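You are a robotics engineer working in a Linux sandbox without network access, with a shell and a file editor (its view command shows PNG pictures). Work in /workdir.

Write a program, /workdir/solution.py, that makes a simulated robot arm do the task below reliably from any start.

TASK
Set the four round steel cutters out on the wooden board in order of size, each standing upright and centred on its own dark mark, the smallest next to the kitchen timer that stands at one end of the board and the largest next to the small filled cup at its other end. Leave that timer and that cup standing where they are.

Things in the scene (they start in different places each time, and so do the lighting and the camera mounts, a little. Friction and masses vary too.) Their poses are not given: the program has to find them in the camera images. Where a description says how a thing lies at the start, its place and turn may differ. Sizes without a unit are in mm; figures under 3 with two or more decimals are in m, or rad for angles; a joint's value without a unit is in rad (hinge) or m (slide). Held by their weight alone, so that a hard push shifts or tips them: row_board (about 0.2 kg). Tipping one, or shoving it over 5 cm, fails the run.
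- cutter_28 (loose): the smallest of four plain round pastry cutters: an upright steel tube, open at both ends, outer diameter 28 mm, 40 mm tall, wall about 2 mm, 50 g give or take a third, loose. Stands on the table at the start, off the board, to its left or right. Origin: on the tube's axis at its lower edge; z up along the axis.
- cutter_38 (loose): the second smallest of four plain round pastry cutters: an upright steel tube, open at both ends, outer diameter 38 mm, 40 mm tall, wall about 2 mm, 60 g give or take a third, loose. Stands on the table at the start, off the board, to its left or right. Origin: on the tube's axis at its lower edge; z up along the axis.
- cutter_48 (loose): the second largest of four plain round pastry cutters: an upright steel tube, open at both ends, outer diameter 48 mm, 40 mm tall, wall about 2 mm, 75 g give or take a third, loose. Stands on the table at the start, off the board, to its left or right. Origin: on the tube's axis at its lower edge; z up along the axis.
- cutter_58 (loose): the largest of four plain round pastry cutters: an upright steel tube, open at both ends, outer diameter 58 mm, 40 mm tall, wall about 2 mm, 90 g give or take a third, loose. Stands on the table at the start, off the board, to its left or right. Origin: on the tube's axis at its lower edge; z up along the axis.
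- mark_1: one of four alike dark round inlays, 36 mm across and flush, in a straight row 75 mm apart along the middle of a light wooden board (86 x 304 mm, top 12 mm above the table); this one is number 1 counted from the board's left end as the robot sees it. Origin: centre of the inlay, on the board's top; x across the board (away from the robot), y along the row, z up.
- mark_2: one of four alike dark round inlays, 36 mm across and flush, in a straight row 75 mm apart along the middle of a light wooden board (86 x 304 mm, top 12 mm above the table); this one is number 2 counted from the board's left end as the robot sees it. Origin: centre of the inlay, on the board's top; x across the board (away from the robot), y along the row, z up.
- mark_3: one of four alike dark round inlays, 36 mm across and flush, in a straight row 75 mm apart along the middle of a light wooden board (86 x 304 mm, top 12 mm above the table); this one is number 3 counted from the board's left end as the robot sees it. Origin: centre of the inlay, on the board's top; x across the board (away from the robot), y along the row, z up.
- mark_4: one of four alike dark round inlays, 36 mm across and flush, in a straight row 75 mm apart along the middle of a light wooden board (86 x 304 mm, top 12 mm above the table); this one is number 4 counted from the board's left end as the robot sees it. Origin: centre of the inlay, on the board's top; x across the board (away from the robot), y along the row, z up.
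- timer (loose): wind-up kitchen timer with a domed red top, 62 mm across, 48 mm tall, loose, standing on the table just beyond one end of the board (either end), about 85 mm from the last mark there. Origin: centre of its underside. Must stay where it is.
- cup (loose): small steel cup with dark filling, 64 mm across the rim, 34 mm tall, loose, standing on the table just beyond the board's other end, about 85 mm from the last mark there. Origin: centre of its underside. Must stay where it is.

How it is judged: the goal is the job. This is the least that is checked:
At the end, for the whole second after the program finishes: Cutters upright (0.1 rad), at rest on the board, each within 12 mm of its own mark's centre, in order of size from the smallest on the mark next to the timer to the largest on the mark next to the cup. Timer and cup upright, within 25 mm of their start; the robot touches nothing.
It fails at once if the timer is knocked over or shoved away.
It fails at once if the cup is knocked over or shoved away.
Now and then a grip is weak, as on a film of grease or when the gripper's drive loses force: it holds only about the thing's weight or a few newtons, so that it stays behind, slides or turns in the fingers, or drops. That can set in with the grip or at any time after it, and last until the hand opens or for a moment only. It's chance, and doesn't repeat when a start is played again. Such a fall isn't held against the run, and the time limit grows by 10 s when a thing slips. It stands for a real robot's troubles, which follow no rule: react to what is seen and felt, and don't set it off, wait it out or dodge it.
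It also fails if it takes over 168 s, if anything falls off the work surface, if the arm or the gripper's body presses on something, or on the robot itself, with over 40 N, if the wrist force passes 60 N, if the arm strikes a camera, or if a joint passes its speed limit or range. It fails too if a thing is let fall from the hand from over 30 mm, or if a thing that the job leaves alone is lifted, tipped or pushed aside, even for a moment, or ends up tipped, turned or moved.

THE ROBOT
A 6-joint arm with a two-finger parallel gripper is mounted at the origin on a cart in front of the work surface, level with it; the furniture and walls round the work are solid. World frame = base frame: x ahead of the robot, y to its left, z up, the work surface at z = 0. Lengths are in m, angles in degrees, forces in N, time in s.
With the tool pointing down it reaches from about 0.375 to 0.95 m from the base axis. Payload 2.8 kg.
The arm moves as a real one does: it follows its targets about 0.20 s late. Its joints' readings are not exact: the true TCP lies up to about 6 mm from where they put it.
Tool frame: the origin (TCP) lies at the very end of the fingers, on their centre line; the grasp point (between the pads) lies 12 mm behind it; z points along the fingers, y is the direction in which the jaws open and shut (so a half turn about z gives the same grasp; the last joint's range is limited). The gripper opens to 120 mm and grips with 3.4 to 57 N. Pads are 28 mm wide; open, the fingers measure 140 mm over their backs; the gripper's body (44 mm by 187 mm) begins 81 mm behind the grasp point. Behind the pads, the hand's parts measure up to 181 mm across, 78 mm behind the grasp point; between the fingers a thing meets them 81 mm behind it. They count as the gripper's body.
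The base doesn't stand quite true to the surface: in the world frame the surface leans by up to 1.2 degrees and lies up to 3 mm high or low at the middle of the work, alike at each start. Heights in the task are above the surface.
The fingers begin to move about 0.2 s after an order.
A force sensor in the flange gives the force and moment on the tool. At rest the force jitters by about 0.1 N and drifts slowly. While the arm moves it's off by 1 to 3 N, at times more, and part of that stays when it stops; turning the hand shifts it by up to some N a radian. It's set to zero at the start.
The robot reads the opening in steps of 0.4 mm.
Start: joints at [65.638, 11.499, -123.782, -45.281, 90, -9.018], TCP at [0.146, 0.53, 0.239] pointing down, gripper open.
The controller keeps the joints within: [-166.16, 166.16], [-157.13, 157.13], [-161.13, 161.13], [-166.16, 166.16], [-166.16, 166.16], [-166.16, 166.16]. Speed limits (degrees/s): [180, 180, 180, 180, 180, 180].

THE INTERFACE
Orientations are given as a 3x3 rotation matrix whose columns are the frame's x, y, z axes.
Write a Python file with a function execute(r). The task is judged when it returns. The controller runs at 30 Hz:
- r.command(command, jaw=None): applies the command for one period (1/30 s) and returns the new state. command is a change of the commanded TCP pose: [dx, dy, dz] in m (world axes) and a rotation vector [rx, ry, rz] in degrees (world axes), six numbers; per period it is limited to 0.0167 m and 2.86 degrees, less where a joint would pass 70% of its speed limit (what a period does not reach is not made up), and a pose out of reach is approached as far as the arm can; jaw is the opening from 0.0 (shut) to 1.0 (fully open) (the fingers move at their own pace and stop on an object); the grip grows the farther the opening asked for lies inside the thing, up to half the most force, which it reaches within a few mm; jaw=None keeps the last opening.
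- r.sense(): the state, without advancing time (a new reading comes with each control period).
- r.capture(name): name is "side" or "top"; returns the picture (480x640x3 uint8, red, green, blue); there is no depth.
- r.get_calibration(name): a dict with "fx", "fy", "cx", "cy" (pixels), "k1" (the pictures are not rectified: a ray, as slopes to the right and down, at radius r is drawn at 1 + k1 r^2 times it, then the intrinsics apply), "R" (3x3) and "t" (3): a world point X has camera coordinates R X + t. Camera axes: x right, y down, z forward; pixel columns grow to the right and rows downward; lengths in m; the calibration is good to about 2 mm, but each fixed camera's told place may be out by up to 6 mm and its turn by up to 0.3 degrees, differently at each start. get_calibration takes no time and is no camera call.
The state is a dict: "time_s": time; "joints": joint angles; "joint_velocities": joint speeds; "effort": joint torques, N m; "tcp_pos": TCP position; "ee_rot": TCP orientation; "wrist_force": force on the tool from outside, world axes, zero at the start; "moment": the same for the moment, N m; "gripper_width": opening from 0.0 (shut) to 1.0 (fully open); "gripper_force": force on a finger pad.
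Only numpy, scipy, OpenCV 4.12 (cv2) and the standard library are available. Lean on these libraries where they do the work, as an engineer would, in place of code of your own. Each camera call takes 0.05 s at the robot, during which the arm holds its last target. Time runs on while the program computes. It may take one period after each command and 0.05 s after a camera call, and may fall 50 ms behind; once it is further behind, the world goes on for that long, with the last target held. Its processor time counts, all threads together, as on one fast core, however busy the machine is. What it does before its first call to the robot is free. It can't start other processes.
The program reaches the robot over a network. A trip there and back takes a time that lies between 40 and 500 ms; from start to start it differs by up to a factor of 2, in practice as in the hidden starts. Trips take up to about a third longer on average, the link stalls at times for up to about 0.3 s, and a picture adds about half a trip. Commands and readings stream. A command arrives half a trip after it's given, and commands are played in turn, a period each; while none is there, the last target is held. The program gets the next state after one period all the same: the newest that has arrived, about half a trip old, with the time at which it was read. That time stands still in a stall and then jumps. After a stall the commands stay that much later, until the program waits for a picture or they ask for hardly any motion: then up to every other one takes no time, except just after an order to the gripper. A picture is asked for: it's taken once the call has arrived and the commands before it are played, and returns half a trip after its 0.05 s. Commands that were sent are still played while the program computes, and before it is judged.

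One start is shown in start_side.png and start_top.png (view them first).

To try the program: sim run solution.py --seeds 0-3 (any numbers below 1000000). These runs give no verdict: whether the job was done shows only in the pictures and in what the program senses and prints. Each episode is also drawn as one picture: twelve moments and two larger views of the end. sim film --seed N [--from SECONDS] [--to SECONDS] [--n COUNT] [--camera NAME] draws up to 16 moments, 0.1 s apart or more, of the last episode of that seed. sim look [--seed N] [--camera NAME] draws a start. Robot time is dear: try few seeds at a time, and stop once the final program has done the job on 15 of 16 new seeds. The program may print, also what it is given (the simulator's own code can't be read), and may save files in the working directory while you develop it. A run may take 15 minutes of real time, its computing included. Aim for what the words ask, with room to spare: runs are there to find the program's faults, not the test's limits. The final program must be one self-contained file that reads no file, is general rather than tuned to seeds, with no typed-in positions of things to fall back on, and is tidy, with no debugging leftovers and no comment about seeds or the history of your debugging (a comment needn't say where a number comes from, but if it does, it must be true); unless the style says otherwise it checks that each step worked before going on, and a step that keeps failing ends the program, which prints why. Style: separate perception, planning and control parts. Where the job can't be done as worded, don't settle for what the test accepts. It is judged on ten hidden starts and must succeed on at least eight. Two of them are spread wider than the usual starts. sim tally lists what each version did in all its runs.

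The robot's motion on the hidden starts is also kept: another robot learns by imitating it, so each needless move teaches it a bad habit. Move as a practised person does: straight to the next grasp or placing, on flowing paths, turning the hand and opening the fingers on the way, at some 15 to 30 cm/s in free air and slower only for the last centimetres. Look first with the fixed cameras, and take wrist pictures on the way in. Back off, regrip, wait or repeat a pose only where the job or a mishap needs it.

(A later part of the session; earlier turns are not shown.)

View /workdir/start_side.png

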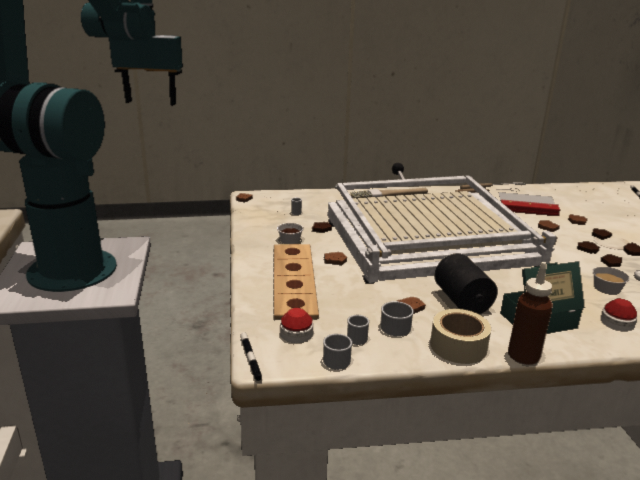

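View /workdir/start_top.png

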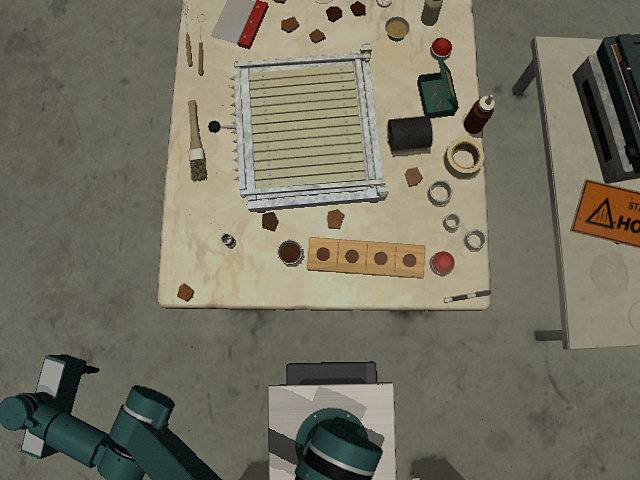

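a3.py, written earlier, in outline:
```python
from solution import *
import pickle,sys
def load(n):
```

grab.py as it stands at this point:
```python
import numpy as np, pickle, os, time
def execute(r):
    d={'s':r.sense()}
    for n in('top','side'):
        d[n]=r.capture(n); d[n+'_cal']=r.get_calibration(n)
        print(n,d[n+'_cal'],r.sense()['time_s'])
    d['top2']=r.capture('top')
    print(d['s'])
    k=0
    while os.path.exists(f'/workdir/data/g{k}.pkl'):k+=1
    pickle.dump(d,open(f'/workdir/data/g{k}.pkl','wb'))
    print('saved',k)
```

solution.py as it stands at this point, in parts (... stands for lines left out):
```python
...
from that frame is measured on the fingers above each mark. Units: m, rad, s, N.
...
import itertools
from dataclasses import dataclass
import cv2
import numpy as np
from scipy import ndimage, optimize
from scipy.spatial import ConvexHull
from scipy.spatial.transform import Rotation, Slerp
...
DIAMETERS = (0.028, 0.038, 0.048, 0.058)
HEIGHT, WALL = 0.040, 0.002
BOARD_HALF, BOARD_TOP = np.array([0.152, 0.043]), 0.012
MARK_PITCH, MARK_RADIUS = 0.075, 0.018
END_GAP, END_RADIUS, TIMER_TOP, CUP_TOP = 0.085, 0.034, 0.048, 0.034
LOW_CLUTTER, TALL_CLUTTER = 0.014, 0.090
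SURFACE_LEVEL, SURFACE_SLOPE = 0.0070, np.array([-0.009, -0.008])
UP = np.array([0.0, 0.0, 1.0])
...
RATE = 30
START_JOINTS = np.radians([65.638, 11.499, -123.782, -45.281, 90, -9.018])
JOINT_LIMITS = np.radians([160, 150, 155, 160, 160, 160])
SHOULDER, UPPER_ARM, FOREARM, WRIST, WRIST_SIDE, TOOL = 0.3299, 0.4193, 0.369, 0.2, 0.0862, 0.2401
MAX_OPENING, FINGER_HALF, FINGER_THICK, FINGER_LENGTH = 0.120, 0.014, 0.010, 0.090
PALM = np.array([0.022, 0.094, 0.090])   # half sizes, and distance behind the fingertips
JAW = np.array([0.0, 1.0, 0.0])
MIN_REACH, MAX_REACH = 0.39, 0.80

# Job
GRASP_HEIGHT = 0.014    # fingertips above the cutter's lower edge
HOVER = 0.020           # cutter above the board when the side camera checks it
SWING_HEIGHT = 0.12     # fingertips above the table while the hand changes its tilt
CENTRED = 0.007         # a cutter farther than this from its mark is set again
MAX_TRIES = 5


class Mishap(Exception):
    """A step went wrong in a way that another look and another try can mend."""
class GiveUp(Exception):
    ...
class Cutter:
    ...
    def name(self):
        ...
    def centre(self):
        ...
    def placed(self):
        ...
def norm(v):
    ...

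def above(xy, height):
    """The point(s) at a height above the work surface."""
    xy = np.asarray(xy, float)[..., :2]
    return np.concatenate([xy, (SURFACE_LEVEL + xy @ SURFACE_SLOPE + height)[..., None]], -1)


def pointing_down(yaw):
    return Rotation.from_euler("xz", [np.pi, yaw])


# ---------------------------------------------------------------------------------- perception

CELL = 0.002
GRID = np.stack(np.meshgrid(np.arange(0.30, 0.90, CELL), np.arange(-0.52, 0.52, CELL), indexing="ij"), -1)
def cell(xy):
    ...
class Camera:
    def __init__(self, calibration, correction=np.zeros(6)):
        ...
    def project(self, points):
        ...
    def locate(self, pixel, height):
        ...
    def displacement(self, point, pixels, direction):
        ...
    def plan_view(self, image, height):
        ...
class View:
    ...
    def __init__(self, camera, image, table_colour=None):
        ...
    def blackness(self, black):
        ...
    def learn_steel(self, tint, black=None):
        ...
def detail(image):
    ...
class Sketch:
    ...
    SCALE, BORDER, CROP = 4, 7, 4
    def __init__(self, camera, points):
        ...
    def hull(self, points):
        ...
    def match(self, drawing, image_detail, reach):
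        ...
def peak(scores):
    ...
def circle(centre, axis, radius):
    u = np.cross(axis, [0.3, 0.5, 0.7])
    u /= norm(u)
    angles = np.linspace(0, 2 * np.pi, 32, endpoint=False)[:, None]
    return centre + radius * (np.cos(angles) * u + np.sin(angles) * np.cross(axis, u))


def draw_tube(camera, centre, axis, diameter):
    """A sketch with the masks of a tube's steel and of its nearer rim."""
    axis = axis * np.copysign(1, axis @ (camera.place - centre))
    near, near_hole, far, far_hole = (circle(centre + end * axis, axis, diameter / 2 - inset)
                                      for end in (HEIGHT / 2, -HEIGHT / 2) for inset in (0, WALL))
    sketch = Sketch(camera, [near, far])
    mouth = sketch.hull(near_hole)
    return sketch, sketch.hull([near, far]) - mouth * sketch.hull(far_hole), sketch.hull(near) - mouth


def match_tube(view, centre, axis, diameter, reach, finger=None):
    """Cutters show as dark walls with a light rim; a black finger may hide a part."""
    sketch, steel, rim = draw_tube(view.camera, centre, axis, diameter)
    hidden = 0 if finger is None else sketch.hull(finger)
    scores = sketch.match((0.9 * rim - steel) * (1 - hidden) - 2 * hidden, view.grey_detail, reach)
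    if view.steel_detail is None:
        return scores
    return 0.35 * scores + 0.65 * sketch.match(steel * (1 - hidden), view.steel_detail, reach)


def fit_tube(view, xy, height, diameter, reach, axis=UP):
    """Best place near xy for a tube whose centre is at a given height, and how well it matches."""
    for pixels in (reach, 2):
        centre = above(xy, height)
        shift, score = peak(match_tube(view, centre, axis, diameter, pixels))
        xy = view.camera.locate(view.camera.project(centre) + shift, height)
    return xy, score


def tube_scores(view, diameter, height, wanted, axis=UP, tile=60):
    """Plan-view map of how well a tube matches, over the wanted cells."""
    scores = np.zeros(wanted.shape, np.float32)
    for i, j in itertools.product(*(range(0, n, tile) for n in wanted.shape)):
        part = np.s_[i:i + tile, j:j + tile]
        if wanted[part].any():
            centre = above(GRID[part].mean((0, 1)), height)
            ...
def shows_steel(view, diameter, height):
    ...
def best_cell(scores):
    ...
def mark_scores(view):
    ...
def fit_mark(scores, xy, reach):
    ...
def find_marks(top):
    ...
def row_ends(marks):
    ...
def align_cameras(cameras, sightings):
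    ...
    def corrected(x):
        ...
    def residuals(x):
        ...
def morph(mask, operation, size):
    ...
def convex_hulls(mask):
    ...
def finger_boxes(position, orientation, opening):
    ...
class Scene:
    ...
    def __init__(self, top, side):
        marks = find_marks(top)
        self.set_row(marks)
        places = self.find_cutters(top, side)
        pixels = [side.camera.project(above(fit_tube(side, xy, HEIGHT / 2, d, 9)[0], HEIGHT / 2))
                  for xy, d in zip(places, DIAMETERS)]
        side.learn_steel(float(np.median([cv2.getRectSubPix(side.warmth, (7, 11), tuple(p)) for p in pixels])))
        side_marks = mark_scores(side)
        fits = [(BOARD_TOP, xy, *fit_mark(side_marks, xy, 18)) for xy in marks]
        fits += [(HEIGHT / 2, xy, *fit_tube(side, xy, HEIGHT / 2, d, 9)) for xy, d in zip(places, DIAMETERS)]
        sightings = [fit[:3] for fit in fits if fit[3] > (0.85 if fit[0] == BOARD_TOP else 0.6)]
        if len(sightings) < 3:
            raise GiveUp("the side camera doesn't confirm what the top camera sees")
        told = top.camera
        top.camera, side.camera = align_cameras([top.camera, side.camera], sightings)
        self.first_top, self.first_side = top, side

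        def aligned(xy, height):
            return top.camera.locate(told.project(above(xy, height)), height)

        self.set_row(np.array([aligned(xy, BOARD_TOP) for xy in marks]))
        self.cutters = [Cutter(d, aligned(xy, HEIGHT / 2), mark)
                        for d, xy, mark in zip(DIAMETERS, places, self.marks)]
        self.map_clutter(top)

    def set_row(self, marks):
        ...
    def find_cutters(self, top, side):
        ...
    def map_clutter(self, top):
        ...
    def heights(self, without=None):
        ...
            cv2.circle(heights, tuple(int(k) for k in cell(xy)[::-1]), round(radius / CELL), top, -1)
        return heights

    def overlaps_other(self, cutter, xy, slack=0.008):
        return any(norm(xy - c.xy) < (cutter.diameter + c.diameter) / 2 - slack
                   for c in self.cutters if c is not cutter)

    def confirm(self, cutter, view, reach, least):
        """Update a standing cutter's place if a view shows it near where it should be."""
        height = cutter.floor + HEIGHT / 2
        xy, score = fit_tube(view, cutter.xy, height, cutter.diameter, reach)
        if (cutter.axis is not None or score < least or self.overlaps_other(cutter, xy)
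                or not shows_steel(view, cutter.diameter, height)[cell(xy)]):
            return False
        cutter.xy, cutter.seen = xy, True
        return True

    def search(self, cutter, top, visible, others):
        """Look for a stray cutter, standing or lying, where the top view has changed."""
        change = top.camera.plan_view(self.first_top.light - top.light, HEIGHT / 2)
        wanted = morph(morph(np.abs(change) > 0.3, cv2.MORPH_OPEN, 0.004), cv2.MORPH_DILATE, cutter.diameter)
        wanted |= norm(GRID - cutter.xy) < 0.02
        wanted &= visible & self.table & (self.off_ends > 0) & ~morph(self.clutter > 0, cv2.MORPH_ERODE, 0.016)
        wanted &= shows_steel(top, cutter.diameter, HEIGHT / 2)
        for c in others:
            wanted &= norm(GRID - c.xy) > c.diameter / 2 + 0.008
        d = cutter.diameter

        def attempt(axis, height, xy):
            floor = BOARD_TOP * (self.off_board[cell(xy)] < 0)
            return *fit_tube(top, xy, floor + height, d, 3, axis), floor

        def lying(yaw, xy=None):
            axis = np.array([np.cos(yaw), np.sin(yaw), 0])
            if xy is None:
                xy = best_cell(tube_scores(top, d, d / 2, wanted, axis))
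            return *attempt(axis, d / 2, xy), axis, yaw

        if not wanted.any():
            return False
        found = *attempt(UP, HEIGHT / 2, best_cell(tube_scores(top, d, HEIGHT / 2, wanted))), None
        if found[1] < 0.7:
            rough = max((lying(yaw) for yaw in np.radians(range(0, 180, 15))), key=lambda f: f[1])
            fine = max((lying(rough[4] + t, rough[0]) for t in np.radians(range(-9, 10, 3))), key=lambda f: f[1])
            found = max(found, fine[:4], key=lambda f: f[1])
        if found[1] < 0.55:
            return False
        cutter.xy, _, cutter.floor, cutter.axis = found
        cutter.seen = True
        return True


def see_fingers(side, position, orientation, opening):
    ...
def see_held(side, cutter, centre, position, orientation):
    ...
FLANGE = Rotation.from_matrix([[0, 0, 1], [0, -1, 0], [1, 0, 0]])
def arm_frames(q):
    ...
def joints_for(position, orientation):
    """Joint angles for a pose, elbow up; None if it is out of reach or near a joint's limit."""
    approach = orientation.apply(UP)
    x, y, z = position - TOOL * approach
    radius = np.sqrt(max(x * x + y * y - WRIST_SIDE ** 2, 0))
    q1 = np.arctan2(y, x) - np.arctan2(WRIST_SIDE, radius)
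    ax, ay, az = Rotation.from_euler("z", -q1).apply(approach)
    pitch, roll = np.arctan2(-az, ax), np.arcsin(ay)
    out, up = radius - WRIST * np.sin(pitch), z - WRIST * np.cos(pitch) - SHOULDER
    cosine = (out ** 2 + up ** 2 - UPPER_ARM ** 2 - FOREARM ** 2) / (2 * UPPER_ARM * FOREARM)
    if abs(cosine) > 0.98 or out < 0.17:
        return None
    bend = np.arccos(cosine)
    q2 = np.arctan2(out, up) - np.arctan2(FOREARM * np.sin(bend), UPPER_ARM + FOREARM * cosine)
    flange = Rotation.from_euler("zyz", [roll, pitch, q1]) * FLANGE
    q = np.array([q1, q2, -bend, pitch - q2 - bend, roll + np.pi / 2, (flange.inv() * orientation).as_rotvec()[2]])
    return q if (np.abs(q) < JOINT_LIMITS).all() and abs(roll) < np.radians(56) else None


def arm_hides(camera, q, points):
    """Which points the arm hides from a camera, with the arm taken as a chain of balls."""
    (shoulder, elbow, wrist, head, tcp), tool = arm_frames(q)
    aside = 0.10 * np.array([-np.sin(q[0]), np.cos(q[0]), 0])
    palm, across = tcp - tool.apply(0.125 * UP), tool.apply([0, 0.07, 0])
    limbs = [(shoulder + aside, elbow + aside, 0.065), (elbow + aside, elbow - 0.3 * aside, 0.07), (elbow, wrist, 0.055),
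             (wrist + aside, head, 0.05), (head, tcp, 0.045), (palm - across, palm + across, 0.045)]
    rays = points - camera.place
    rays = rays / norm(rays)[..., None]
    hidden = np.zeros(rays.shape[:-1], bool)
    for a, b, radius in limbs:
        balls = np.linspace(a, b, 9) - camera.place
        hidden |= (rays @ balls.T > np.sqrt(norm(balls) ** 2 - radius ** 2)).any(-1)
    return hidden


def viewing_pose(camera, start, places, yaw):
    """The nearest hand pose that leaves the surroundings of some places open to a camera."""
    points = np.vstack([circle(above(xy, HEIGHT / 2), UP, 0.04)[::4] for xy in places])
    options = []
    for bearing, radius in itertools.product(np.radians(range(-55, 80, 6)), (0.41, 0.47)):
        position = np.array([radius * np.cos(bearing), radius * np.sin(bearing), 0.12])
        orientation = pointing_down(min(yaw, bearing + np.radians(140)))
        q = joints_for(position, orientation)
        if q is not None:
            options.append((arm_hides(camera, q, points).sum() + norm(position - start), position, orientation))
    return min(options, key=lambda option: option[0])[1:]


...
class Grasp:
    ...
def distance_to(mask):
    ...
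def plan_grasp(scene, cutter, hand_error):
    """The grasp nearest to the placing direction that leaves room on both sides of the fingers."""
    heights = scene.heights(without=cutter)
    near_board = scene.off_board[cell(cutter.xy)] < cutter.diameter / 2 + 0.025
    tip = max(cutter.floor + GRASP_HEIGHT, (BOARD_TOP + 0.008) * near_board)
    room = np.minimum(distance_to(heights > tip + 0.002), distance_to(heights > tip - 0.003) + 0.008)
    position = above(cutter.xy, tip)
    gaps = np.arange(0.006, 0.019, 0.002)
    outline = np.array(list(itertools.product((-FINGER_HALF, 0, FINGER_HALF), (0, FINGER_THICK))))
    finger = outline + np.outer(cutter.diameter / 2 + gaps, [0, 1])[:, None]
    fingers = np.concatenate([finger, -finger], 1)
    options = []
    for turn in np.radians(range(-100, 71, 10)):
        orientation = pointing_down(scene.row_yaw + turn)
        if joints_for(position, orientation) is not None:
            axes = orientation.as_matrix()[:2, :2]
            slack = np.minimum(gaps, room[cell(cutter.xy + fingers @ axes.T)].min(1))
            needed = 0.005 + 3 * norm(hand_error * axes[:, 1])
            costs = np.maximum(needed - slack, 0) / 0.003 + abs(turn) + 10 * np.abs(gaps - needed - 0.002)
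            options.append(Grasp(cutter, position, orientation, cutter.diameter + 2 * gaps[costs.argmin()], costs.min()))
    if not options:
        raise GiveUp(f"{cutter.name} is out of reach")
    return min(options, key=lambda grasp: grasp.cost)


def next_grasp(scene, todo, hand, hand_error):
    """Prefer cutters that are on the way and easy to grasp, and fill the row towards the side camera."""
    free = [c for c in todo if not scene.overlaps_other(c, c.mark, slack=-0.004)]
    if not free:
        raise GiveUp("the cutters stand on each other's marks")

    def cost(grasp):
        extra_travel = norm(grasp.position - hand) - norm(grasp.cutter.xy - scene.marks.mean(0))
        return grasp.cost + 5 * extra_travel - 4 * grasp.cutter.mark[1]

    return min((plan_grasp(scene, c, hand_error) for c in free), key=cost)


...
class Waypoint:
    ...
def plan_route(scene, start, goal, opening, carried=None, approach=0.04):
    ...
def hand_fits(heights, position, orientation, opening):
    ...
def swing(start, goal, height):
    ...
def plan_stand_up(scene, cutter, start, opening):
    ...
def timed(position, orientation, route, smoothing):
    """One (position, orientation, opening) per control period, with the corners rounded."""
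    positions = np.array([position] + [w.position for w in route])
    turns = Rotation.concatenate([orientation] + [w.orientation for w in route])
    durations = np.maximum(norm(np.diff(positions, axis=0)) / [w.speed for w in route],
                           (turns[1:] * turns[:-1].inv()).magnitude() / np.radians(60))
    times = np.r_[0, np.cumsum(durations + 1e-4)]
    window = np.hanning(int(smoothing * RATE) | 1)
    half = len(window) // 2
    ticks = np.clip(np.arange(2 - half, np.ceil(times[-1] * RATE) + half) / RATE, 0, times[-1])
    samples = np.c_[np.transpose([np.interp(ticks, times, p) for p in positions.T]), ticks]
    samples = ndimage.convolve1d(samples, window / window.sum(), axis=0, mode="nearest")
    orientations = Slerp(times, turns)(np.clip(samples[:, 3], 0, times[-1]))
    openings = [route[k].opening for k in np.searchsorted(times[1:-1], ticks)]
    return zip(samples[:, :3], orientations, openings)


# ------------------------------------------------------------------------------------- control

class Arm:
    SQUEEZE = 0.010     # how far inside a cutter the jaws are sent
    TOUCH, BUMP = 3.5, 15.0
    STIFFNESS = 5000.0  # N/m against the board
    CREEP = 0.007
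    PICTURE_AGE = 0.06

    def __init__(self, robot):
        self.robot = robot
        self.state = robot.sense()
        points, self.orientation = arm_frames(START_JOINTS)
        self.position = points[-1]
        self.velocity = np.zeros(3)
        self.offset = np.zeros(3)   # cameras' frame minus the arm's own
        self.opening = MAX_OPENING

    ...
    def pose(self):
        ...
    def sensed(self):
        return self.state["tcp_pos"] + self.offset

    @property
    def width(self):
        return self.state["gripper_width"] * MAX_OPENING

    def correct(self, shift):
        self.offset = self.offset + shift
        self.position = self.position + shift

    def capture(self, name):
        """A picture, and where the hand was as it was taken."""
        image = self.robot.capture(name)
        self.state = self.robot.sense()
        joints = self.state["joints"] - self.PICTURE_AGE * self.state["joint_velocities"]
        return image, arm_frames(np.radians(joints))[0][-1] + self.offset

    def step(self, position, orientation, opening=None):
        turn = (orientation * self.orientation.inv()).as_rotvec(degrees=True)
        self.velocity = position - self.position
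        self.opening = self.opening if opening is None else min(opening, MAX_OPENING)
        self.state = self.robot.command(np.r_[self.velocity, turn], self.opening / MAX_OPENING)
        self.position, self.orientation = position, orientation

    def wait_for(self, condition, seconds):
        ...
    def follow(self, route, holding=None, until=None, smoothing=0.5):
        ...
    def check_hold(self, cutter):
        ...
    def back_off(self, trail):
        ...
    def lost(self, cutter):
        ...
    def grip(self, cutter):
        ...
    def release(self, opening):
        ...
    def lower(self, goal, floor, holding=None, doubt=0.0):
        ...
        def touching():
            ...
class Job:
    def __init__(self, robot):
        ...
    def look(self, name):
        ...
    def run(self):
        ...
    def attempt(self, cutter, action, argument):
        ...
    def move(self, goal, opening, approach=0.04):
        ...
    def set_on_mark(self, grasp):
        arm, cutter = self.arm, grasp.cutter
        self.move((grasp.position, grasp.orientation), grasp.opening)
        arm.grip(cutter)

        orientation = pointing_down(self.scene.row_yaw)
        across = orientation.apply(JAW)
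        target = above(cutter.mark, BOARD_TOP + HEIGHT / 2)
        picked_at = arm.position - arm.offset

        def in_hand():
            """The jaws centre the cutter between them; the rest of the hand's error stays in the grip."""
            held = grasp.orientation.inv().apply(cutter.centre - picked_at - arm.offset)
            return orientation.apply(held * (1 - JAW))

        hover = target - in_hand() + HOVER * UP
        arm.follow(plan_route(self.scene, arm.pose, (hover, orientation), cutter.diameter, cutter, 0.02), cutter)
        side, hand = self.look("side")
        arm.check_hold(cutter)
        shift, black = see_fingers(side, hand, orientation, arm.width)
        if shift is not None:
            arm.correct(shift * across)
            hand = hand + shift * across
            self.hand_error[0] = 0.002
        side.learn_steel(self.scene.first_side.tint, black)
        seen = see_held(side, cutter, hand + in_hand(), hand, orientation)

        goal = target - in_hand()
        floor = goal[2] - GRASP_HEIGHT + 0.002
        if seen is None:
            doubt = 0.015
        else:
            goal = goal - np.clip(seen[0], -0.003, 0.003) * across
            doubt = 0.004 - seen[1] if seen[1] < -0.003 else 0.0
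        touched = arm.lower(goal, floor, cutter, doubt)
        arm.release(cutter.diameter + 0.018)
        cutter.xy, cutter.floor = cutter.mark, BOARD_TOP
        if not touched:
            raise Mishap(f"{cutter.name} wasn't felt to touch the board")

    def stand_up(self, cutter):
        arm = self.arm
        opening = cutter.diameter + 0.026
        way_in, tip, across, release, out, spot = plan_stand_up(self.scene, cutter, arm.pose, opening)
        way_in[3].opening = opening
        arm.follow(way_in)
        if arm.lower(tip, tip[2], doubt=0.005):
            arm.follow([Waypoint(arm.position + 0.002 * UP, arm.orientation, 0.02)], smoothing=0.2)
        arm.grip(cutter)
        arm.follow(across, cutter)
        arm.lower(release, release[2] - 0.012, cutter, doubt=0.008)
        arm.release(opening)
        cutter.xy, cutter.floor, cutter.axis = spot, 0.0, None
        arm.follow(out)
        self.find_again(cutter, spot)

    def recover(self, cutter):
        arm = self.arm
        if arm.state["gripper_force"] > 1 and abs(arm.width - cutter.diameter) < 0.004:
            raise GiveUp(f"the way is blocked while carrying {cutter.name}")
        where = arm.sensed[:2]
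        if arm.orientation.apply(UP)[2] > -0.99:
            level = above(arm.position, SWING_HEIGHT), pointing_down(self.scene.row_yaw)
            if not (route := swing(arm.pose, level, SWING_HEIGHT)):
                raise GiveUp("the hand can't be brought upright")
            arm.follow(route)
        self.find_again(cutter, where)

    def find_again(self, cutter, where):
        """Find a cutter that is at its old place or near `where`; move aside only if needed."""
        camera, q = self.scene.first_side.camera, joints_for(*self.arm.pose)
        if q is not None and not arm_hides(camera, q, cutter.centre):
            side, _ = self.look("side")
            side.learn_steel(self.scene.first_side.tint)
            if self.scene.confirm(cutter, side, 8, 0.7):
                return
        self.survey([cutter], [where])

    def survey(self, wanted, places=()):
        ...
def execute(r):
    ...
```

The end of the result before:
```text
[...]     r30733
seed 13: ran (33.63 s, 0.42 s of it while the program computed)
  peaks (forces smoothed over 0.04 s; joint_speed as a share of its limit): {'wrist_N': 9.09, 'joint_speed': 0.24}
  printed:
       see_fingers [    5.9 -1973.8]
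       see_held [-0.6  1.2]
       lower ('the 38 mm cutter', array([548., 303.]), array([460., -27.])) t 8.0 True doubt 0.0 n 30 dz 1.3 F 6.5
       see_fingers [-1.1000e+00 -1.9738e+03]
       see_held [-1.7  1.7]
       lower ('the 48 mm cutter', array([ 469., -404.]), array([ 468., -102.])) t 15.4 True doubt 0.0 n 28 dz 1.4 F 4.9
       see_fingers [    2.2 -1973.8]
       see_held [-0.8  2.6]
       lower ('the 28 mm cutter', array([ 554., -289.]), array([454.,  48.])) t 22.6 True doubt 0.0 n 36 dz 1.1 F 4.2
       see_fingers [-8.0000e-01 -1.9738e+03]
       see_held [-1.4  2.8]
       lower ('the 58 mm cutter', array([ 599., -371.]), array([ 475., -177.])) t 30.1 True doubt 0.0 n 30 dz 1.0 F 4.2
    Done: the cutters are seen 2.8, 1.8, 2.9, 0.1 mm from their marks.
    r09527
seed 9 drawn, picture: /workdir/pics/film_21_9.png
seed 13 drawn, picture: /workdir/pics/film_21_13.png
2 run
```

```bash
cd /workdir; cat > t5.py <<'E'
from a3 import *
A=[];b=[]
for n in 'r44723 r89252 r24058 r29273 r09063 r03892 r30733 r09527'.split():
    d=load(n);p=d['pics'];T,S=View(Camera(d['cal']['top']),p[0][1]),View(Camera(d['cal']['side']),p[1][1]);sc=Scene(T,S)
    v=View(T.camera,p[-1][1],T.table_colour);u=pointing_down(sc.row_yaw).as_matrix()[:2,:2];aa=[];bb=[]
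    for c in sc.cutters:
        xy,s=fit_tube(v,c.mark,.032,c.diameter,5);e=(xy-c.mark)@u*1e3
        aa.append((c.mark/norm(c.mark)-c.xy/norm(c.xy))@u[:,0]);bb.append(e)
    aa=np.array(aa);bb=np.array(bb);print(n,aa,bb[:,0],'slope %.1f'%(aa@bb[:,0]/(aa@aa)),'across',bb[:,1])
d=load('r09063');p=d['pics'];T,S=View(Camera(d['cal']['top']),p[0][1]),View(Camera(d['cal']['side']),p[1][1]);sc=Scene(T,S);c=sc.cutters[0];t=[]
for n,im,st,k in p[:8]:
    F=T if n=='top' else S;v=View(F.camera,im,F.table_colour)
    if n=='side':v.learn_steel(S.tint)
    print(n,st['time_s'],fit_tube(v,c.xy,.02,.028,12),[round(fit_tube(v,c.xy,.014,.028,12,np.array([np.cos(a),np.sin(a),0]))[1],2) for a in np.radians(range(0,180,20))])
    t.append(cv2.resize(cv2.getRectSubPix(im,(61,61),tuple(np.round(F.camera.project(c.centre)))),None,fx=5,fy=5,interpolation=0))
cv2.imwrite('m.png',np.vstack([np.hstack(t[:4]),np.hstack(t[4:])])[...,::-1])
E
python3 t5.py
```

View /workdir/m.png

View /workdir/pics/film_23_5.png

```text
r44723 [ 0.5  0.3  0.6 -0.1] [-0.1 -0.7  0.1 -0.9] slope -0.2 across [3.7 1.  0.2 0.2]
r89252 [ 0.4 -0.5  0.6  0.7] [ 1.  -4.1  0.6  2. ] slope 3.5 across [5.5 2.  3.5 3.2]
r24058 [-0.7  0.5  0.6  0.7] [-1.4  2.9  0.9  3.3] slope 3.1 across [ 2.9 -0.7  3.7  1.9]
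r29273 [-0.1  0.8  0.6  0.3] [-1.9  2.3  1.2  0.8] slope 2.7 across [-1.   3.   4.6 -0.9]
r09063 [-0.8  0.3  0.6  0.5] [-4.5  0.4  0.8  0.7] slope 3.3 across [ 1.  -0.7  0.   0.1]
r03892 [ 0.7  0.7  0.5 -0.7] [ 1.3  0.9  0.5 -4.8] slope 3.1 across [ 1.   1.5 -0.4 -0.2]
r30733 [ 0.6 -0.4  0.4  0.3] [ 1.3 -2.5  0.4  0.2] slope 2.4 across [-0.4  0.4  0.2  0.3]
r09527 [ 0.6 -0.6  0.4  0.2] [ 1.5 -1.7  0.5  0. ] slope 2.4 across [-2.4 -0.3  2.8 -0.1]
top 0.35 (array([0.5, 0.3]), 0.943035364151001) [0.34, 0.39, 0.43, 0.42, 0.37, 0.36, 0.39, 0.38, 0.37]
side 0.8 (array([0.5, 0.3]), 0.857903242111206) [0.39, 0.35, 0.33, 0.34, 0.6, 0.32, 0.28, 0.33, 0.37]
side 15.6833 (array([0.5, 0.2]), 0.27034077048301697) [0.36, 0.39, 0.59, 0.82, 0.35, 0.25, 0.28, 0.32, 0.32]
top 17.2917 (array([0.5, 0.3]), 0.5195147395133972) [0.27, 0.28, 0.45, 0.7, 0.35, 0.29, 0.25, 0.35, 0.32]
top 22.0167 (array([0.5, 0.3]), 0.4913846552371979) [0.37, 0.27, 0.24, 0.26, 0.65, 0.54, 0.26, 0.25, 0.27]
side 35.9833 (array([0.6, 0.3]), 0.8104490041732788) [0.33, 0.27, 0.23, 0.31, 0.53, 0.3, 0.25, 0.33, 0.34]
side 41.275 (array([0.6, 0.4]), 0.1957894265651703) [0.09, 0.07, 0.06, 0.08, 0.2, 0.14, 0.13, 0.06, 0.09]
side 48.4 (array([0.5, 0.3]), 0.1619773507118225) [0.29, 0.32, 0.34, 0.26, 0.21, 0.19, 0.19, 0.26, 0.28]
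```

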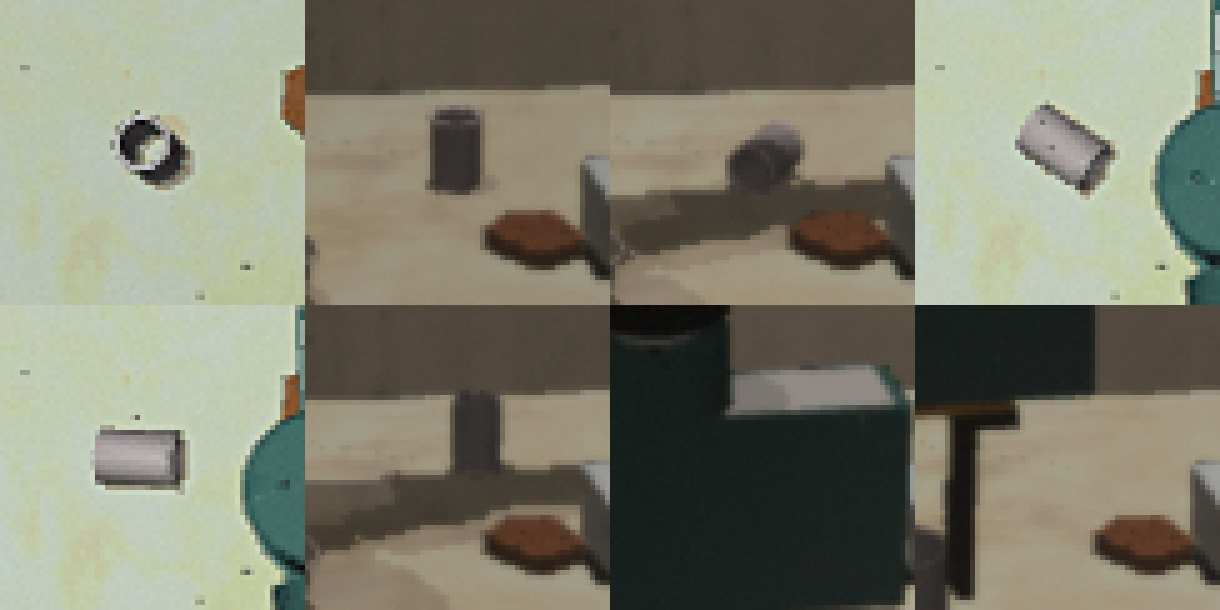

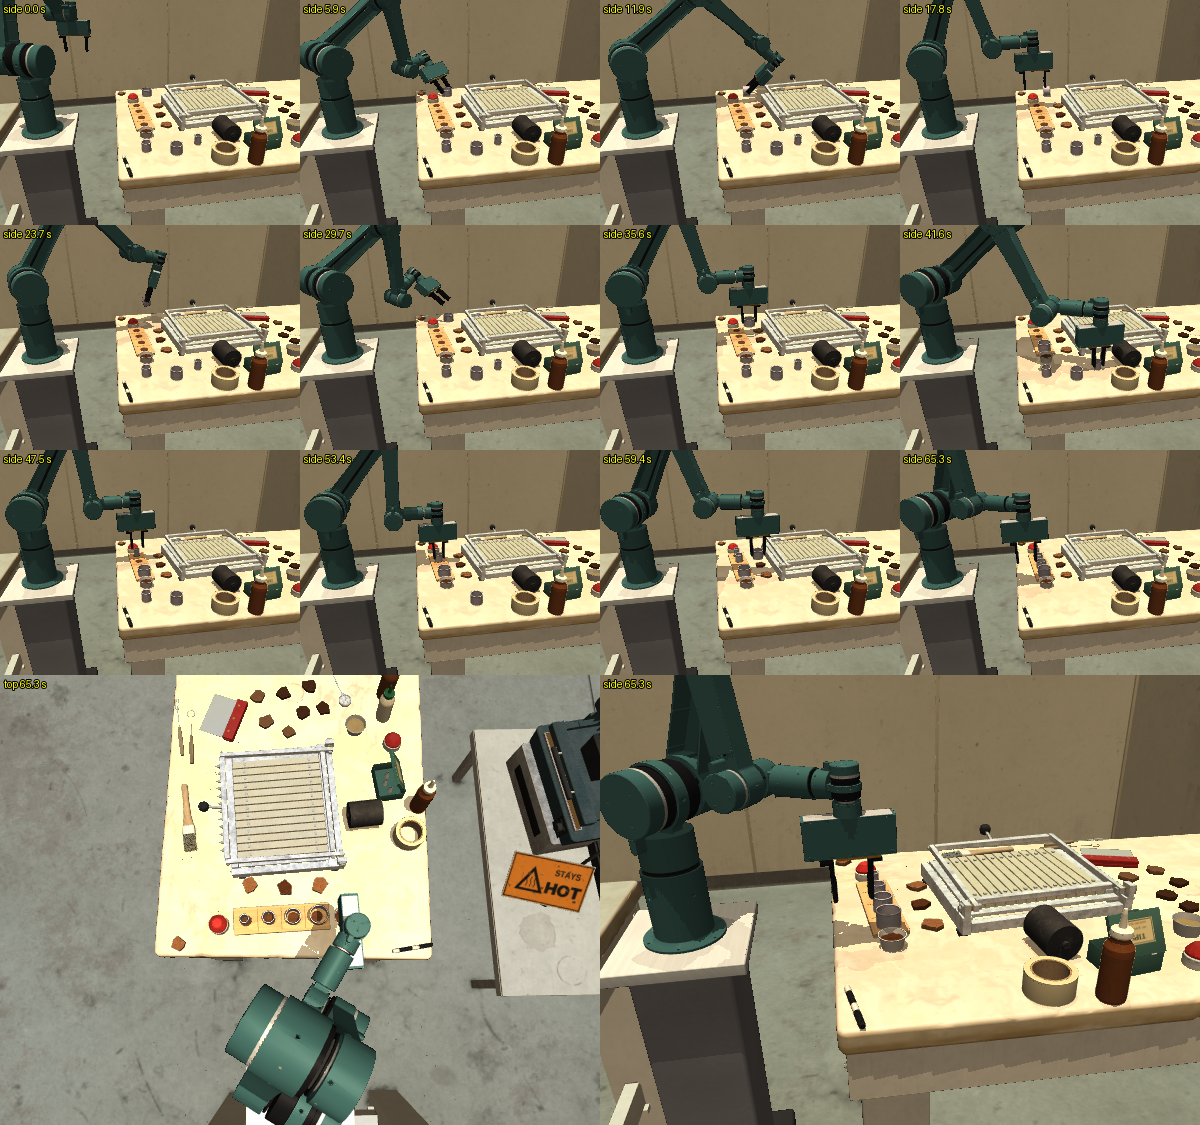

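```bash
cd /workdir; cat > e4.py <<'E'
exec(open('ed.py').read())
def between(a,b,new):
    global s
    i=s.index(a);j=s.index(b,i);s=s[:i]+new+s[j:]
between('def draw_tube','def fit_tube','''def match_tube(view, centre, axis, diameter, reach, finger=None):
    """Scores for a cutter: dark walls, light where the steel faces up, and maybe a finger in front."""
    axis = axis * np.copysign(1, axis @ (view.camera.place - centre))
    near, near_hole, far, far_hole = (circle(centre + end * axis, axis, diameter / 2 - inset)
                                      for end in (HEIGHT / 2, -HEIGHT / 2) for inset in (0, WALL))
    sketch = Sketch(view.camera, [near, far])
    mouth = sketch.hull(near_hole)
    steel = sketch.hull([near, far]) - mouth * sketch.hull(far_hole)
    if axis[2]:
        lit = 0.9 * (sketch.hull(near) - mouth)
    else:
        wall = np.vstack([near, far])
        lit = sum(0.3 * sketch.hull(wall[wall[:, 2] > centre[2] + k * diameter]) for k in (0.25, 0.4))
    hidden = 0 if finger is None else sketch.hull(finger)
    scores = sketch.match((lit - steel) * (1 - hidden) - 2 * hidden, view.grey_detail, reach)
    if view.steel_detail is None:
        return scores
    return 0.35 * scores + 0.65 * sketch.match(steel * (1 - hidden), view.steel_detail, reach)


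''')
rep('''def pointing_down(''','''def heading(yaw):
    return np.array([np.cos(yaw), np.sin(yaw), 0.0])


def pointing_down(''')
between('    def confirm(','    def search(','''    def confirm(self, cutter, view, reach, least):
        """Update a standing cutter's place if a view shows it still standing near there."""
        d, height = cutter.diameter, cutter.floor + HEIGHT / 2
        xy, score = fit_tube(view, cutter.xy, height, d, reach)
        if (cutter.axis is not None or score < least or self.overlaps_other(cutter, xy)
                or not shows_steel(view, d, height)[cell(xy)]):
            return False
        if score < 0.8 and any(fit_tube(view, xy, cutter.floor + d / 2, d, 4, heading(yaw))[1] > score
                               for yaw in np.radians(range(0, 180, 20))):
            return False
        cutter.xy, cutter.seen = xy, True
        return True

''')
rep("            axis = np.array([np.cos(yaw), np.sin(yaw), 0])\n","            axis = heading(yaw)\n")
rep("np.abs(change) > 0.3","np.abs(change) > 0.2")
rep("        if found[1] < 0.7:","        if found[1] < 0.8:")
rep("        if found[1] < 0.55:","        if found[1] < 0.5:")
rep("aside = 0.10 * np.array([-np.sin(q[0]), np.cos(q[0]), 0])","aside = 0.10 * heading(q[0] + np.pi / 2)")
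rep("np.array([radius * np.cos(bearing), radius * np.sin(bearing), 0.12])","radius * heading(bearing) + SWING_HEIGHT * UP")
rep("out < 0.17","out < 0.163")
rep("if len(sightings) < 3:","if len(sightings) < 2:")
rep("HOVER = 0.020 ","HOVER = 0.023 ")
rep("GRASP_HEIGHT = 0.014    # fingertips above the cutter's lower edge\n","GRASP_HEIGHT = 0.014    # fingertips above the cutter's lower edge\nHIGH_GRASP = 0.021      # fingertips above the table, to clear low things beside the cutter\n")
between('    near_board = ','    if not options:','''    gaps = np.arange(0.006, 0.019, 0.002)
    outline = np.array(list(itertools.product((-FINGER_HALF, 0, FINGER_HALF), (0, FINGER_THICK))))
    finger = outline + np.outer(cutter.diameter / 2 + gaps, [0, 1])[:, None]
    fingers = np.concatenate([finger, -finger], 1)
    options = []
    deepest = cutter.floor + GRASP_HEIGHT
    for tip in {deepest, max(deepest, HIGH_GRASP)}:
        position = above(cutter.xy, tip)
        room = distance_to(heights > tip - 0.006)
        for turn in np.radians(range(-100, 71, 10)):
            orientation = pointing_down(scene.row_yaw + turn)
            axes = orientation.as_matrix()[:2, :2]
            slack = np.minimum(gaps, room[cell(cutter.xy + fingers @ axes.T)].min(1))
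            needed = 0.005 + 3 * norm(hand_error * axes[:, 1])
            costs = np.maximum(needed - slack, 0) / 0.003 + 10 * np.abs(gaps - needed - 0.002)
            options.append(Grasp(cutter, position, orientation, cutter.diameter + 2 * gaps[costs.argmin()],
                                 costs.min() + abs(turn) + 0.5 * (tip > deepest)))
    for grasp in sorted(options, key=lambda grasp: grasp.cost):
        if joints_for(grasp.position, grasp.orientation) is not None:
            return grasp
    raise GiveUp(f"{cutter.name} is out of reach")


''')
between('    if not options:','def next_grasp','')
rep("    PICTURE_AGE = 0.06\n","    PICTURE_AGE = 0.06\n    OVERREACH = 0.0035  # the hand is this much farther from the base axis than the joints say\n")
rep("self.position = points[-1]\n","self.position = points[-1] + self.overreach(points[-1])\n")
rep('''        return self.state["tcp_pos"] + self.offset
''','''        return self.seen_from_cameras(self.state["tcp_pos"])
''')
rep('''    def correct(self''','''    def overreach(self, position):
        return self.OVERREACH * heading(np.arctan2(position[1], position[0]))

    def seen_from_cameras(self, position):
        return position + self.overreach(position) + self.offset

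    def correct(self''')
rep("arm_frames(np.radians(joints))[0][-1] + self.offset","self.seen_from_cameras(arm_frames(np.radians(joints))[0][-1])")
rep('''        self.state = self.robot.command(np.r_[self.velocity, turn], self''','''        shift = self.velocity - self.overreach(position) + self.overreach(self.position)
        self.state = self.robot.command(np.r_[shift, turn], self''')
rep("        floor = goal[2] - GRASP_HEIGHT + 0.002\n","        floor = above(cutter.mark, BOARD_TOP + 0.002)[2]\n")
rep("doubt = 0.015","doubt = HOVER")
rep("doubt = 0.004 - seen[1] if seen[1] < -0.003 else 0.0","doubt = 0.006 - seen[1] if seen[1] < -0.0025 else 0.0")
rep("arm.lower(goal, floor, cutter, doubt)","arm.lower(goal + 0.0003 * UP, floor, cutter, doubt)") if 0 else None
rep("release[2] - 0.012","release[2] - 0.016")
rep('''        if arm.state["gripper_force"] > 1 and abs(arm.width - cutter.diameter) < 0.004:
            raise GiveUp(f"the way is blocked while carrying {cutter.name}")
''','''        if arm.state["gripper_force"] > 1 and abs(arm.width - cutter.diameter) < 0.004:
            self.put_back(cutter)
''')
rep('''    def find_again(''','''    def put_back(self, cutter):
        """Return a cutter that is still held, perhaps far down in the fingers, to where it stood."""
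        arm = self.arm
        if cutter.axis is not None:
            raise GiveUp(f"the way is blocked while standing {cutter.name} up")
        over = above(cutter.xy, cutter.floor + HEIGHT + 0.006), arm.orientation
        arm.follow(plan_route(self.scene, arm.pose, over, cutter.diameter, cutter, 0.02), cutter)
        floor = above(cutter.xy, cutter.floor + 0.004)
        arm.lower(floor, floor[2], cutter, doubt=HEIGHT)
        arm.release(cutter.diameter + 0.018)

    def find_again(''')
open('solution.py','w').write(s)
E
python3 e4.py; sim run grab.py --seeds 100-123 | grep -cE "saved"; ls data | grep -c '^g'
cat > t6.py <<'E'
from a3 import *
import glob,time
for n in('r09063','r03892'):
    d=load(n);p=d['pics'];T,S=View(Camera(d['cal']['top']),p[0][1]),View(Camera(d['cal']['side']),p[1][1]);sc=Scene(T,S);c=max(sc.cutters,key=lambda c:c.xy[1]);x0=c.xy
    for nn,im,st,k in p[2:-1]:
        if nn=='top':
            v=View(T.camera,im,T.table_colour);c.axis=None;t0=time.process_time()
            hidden = arm_hides(T.camera, np.radians(st["joints"]), above(GRID[::4, ::4], HEIGHT / 2));vis=cv2.resize(hidden.astype(np.uint8), GRID.shape[1::-1]) == 0
            print(n,sc.confirm(c,v,4,.5),sc.search(c,v,vis,[o for o in sc.cutters if o is not c]),c.xy*1e3,c.axis*100,fit_tube(v,c.xy,c.diameter/2,c.diameter,3,c.axis)[1],time.process_time()-t0)
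zs=[]
for n in 'r44723 r89252 r24058 r29273 r09063 r03892 r30733 r09527'.split():
    d=load(n);p=d['pics'];T,S=View(Camera(d['cal']['top']),p[0][1]),View(Camera(d['cal']['side']),p[1][1]);sc=Scene(T,S);z=[]
    for k,D,c,pos,R in d['held']:
        R=Rotation.from_matrix(R);st=p[k][2];v=View(S.camera,p[k][1],S.table_colour);hand=arm_frames(np.radians(st['joints']-.06*st['joint_velocities']))[0][-1]
        f,b=see_fingers(v,hand,R,D);boxes=finger_boxes(hand,R,D);sk=Sketch(v.camera,boxes);m=np.maximum(*map(sk.hull,boxes))
        m[:len(m)//2]=m[:len(m)//2]
        sh,s=peak(sk.match(m,detail(v.blackness(b)),10));z.append((v.camera.displacement(hand,sh,R.apply(JAW))[1]*1e3,s*100))
    print(n,np.array(z).T.ravel())
t=[]
for f in sorted(glob.glob('data/g*.pkl'),key=lambda f:int(f[6:-4])):
    d=pickle.load(open(f,'rb'));T,S=(View(Camera(d[n+'_cal']),d[n]) for n in('top','side'))
    try:sc=Scene(T,S)
    except GiveUp as e:print(f,e);continue
    rl=T.camera.plan_view(T.light+1.4*T.redness,CUP_TOP);a,b=(np.median(rl[norm(GRID-e)<.018]) for e in(sc.timer,sc.cup))
    free=(sc.off_board>.005)&(sc.off_ends>.005)
    for c in sc.cutters:free&=norm(GRID-c.xy)>c.diameter/2+.012
    g=[plan_grasp(sc,c,np.array([.002,.004])) for c in sc.cutters]
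    print(f[5:-4],'timer %.2f'%(a-b),'top',np.array([fit_tube(T,c.xy,.02,c.diameter,2)[1] for c in sc.cutters])*100,'false',np.array([tube_scores(T,D,.02,free).max() for D in DIAMETERS])*100,'side',np.array([fit_tube(S,c.xy,.02,c.diameter,2)[1] for c in sc.cutters])*100,'cost',np.array([x.cost for x in g]),'yaw %.0f'%np.degrees(sc.row_yaw))
E
OMP_NUM_THREADS=1 python3 t6.py
```

```text
24
38
r09063 False True [548.7 294.4] [54.5 83.9  0. ] 0.9265990853309631 0.37749223500000006
r09063 False True [546.  299.4] [ 5.2 99.9  0. ] 0.9415950179100037 0.33035031400000037
r03892 False True [537.1 325.5] [99.9 -5.2  0. ] 0.8060579895973206 0.4824118180000001
r44723 [ 9.2  8.   8.4  6.4 54.  49.2 44.  51.1]
r89252 [11.3 11.6  9.6 10.2 10.4 42.1 45.6 46.6 41.9 48.5]
r24058 [12.7 13.4 11.   9.  51.5 55.3 63.  61.8]
r29273 [10.4  5.7  6.4  8.9 67.1 68.9 67.  59.4]
r09063 [ 4.1  5.3  3.4  2.9 68.8 63.9 69.  68.4]
r03892 [ 6.7  7.4  5.7  6.4 55.3 62.5 64.  58.2]
r30733 [ 5.1  7.4  6.6  6.5 64.9 69.8 68.6 65. ]
r09527 [ 8.2  8.2  8.9  9.3 55.8 50.  57.9 52.2]
g0 timer 1.30 top [79.  81.9 86.5 71.1] false [58.4 45.7 43.7 36.3] side [88.9 65.  78.2 89.9] cost [0. 0. 0. 0.] yaw 103
g1 timer 1.32 top [86.9 80.7 79.9 81.2] false [55.6 44.6 50.2 34.2] side [88.1 89.7 90.  88.6] cost [0. 0. 0. 0.] yaw 99
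g2 timer 1.33 top [69.5 84.  65.  73.5] false [58.7 50.1 42.4 42.2] side [84.5 79.6 79.  80.7] cost [0. 0. 0. 0.] yaw 105
g3 timer 1.28 top [92.8 95.5 95.1 95.7] false [58.8 49.  40.2 38. ] side [90.5 89.4 82.5 82.2] cost [0. 0. 0. 0.] yaw 103
g4 timer 1.32 top [90.4 86.9 90.9 93.4] false [57.4 45.4 41.4 37.9] side [74.8 73.4 77.4 76. ] cost [0. 0. 0. 0.] yaw 93
g5 timer 1.31 top [94.3 94.4 92.  93.4] false [58.8 46.5 40.4 35.9] side [85.8 82.6 83.2 81.3] cost [0. 0. 0. 0.] yaw 92
g6 timer 1.02 top [90.6 91.7 89.6 85.7] false [57.3 43.7 39.9 39.4] side [91.8 89.  85.4 88.4] cost [0. 0. 0. 0.] yaw 88
g7 timer 1.33 top [93.7 94.7 93.4 91.2] false [55.2 44.5 42.3 34.1] side [87.7 80.2 78.  85.2] cost [0. 0. 0. 0.] yaw 103
g8 timer 1.31 top [87.5 86.1 86.3 87.6] false [55.4 45.7 39.7 40.3] side [83.6 77.7 84.7 81. ] cost [0. 0. 0. 0.] yaw 93
g9 timer 1.34 top [94.2 93.5 94.7 94.7] false [56.1 48.1 39.9 37.8] side [20.9 57.2 86.5 75.4] cost [0. 0. 0. 0.] yaw 84
g10 timer 1.15 top [94.7 88.4 82.3 85.4] false [55.4 46.2 35.9 36.7] side [92.7 94.6 82.  80.6] cost [0.  0.  0.4 0.4] yaw 98
g11 timer 1.35 top [88.7 75.1 73.7 81.7] false [56.9 44.9 47.4 39.8] side [63.3 86.7 75.4 78.7] cost [0. 0. 0. 0.] yaw 96
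g12 timer 1.30 top [94.1 90.2 92.6 90.6] false [58.9 45.7 43.7 39.8] side [88.9 84.7 86.5 83.9] cost [0. 0. 0. 0.] yaw 101
g13 timer 1.04 top [91.2 94.2 83.7 90.2] false [58.8 47.8 37.7 34.9] side [92.  87.4 89.3 91.2] cost [0.7 0.  0.  0. ] yaw 95
g14 timer 0.96 top [65.  63.9 69.6 69.4] false [57.  50.7 46.5 33.5] side [42.8 82.  84.6 85.2] cost [0.7 0.4 0.  0. ] yaw 84
g15 timer 1.29 top [90.2 93.9 93.9 87.6] false [57.4 45.8 37.4 39.2] side [81.6 77.9 78.7 82.5] cost [0. 0. 0. 0.] yaw 95
g16 timer 1.32 top [84.2 88.1 84.8 83. ] false [56.  46.2 44.6 40.7] side [88.2 80.7 75.2 67.4] cost [0. 0. 0. 0.] yaw 86
g17 timer 1.07 top [85.8 82.3 83.4 84. ] false [55.9 51.7 44.  37.2] side [76.3 40.9 75.7 75.2] cost [0.  0.  0.5 0. ] yaw 96
g18 timer 1.29 top [85.  83.5 83.2 92.1] false [57.9 47.1 39.2 34.7] side [89.1 89.1 90.9 89.1] cost [0. 0. 0. 0.] yaw 104
g19 timer 1.33 top [92.5 90.9 86.9 94. ] false [58.4 43.1 40.5 36.6] side [75.4 76.9 81.3 80. ] cost [0. 0. 0. 0.] yaw 78
g20 timer 0.88 top [69.8 81.7 67.8 71.9] false [56.3 45.2 41.6 39.1] side [88.  81.1 86.5 87.2] cost [0. 0. 0. 0.] yaw 92
g21 timer 1.36 top [87.6 83.5 86.9 84.9] false [56.  47.1 39.4 35.5] side [85.7 86.9 84.  82.7] cost [0. 0. 0. 0.] yaw 88
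g22 timer 1.29 top [84.4 78.4 86.6 85.6] false [57.2 46.1 44.3 39.2] side [73.8 85.8 81.1 80.5] cost [0. 0. 0. 0.] yaw 92
g23 timer 1.33 top [94.4 93.3 94.6 91.9] false [56.4 49.2 41.4 34.7] side [86.3 70.6 72.8 64.7] cost [0. 0. 0. 0.] yaw 93
g24 timer 1.37 top [74.6 80.9 73.3 87. ] false [56.9 45.4 43.1 41.8] side [74.6 78.2 89.  81.4] cost [0. 0. 0. 0.] yaw 97
g25 timer 1.39 top [74.8 69.8 70.5 82.5] false [57.3 42.5 48.5 38.6] side [88.7 89.9 89.7 24.1] cost [0. 0. 0. 0.] yaw 91
g26 timer 1.32 top [84.9 85.5 82.8 83. ] false [58.  45.9 37.1 41.1] side [70.3 86.8 69.5 88.3] cost [0. 0. 0. 0.] yaw 95
g27 timer 1.09 top [96.2 95.1 87.  95.3] false [59.2 47.  44.7 39.2] side [87.2 88.4 88.8 49.2] cost [0. 0. 0. 0.] yaw 85
g28 timer 1.30 top [92.7 90.2 92.4 89.4] false [59.6 44.6 38.6 39.8] side [81.1 61.9 79.6 73.8] cost [0. 0. 0. 0.] yaw 85
g29 timer 1.38 top [91.2 94.  85.9 93.7] false [58.  43.9 42.7 39.4] side [86.3 82.4 83.8 70.8] cost [0. 0. 0. 0.] yaw 98
g30 timer 1.18 top [93.3 83.1 91.  89. ] false [58.6 43.3 42.2 38.6] side [23.3 89.  89.6 90.6] cost [0.1 0.  0.  0. ] yaw 85
g31 timer 1.35 top [75.3 77.4 61.6 79.6] false [60.  42.3 44.  41.5] side [77.4 76.1 79.7 74.8] cost [0.2 0.  0.  0. ] yaw 91
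g32 timer 1.37 top [92.8 94.  93.6 91. ] false [58.2 45.1 45.  37.7] side [81.  86.1 89.1 72.7] cost [0.4 0.  0.  0. ] yaw 82
g33 timer 1.23 top [87.1 90.  93.4 91.6] false [56.2 46.6 40.9 36.7] side [88.6 77.3 83.  86.9] cost [0. 0. 0. 0.] yaw 99
g34 timer 1.12 top [74.  92.5 94.3 89.1] false [56.  49.1 42.7 35. ] side [89.3 72.1 75.  79.5] cost [0. 0. 0. 0.] yaw 96
g35 timer 1.31 top [93.7 93.9 93.6 92.7] false [55.9 48.  42.5 33.4] side [86.4 82.5 85.3 79.5] cost [0. 0. 0. 0.] yaw 99
g36 timer 1.05 top [93.9 83.4 94.4 91.2] false [54.2 45.9 38.8 37.6] side [86.9 83.4 86.4 82.8] cost [0. 0. 0. 0.] yaw 110
g37 timer 1.38 top [85.1 70.7 66.3 62.5] false [54.5 44.4 49.9 54.8] side [86.2 90.6 91.  89.8] cost [0. 0. 0. 0.] yaw 86
```

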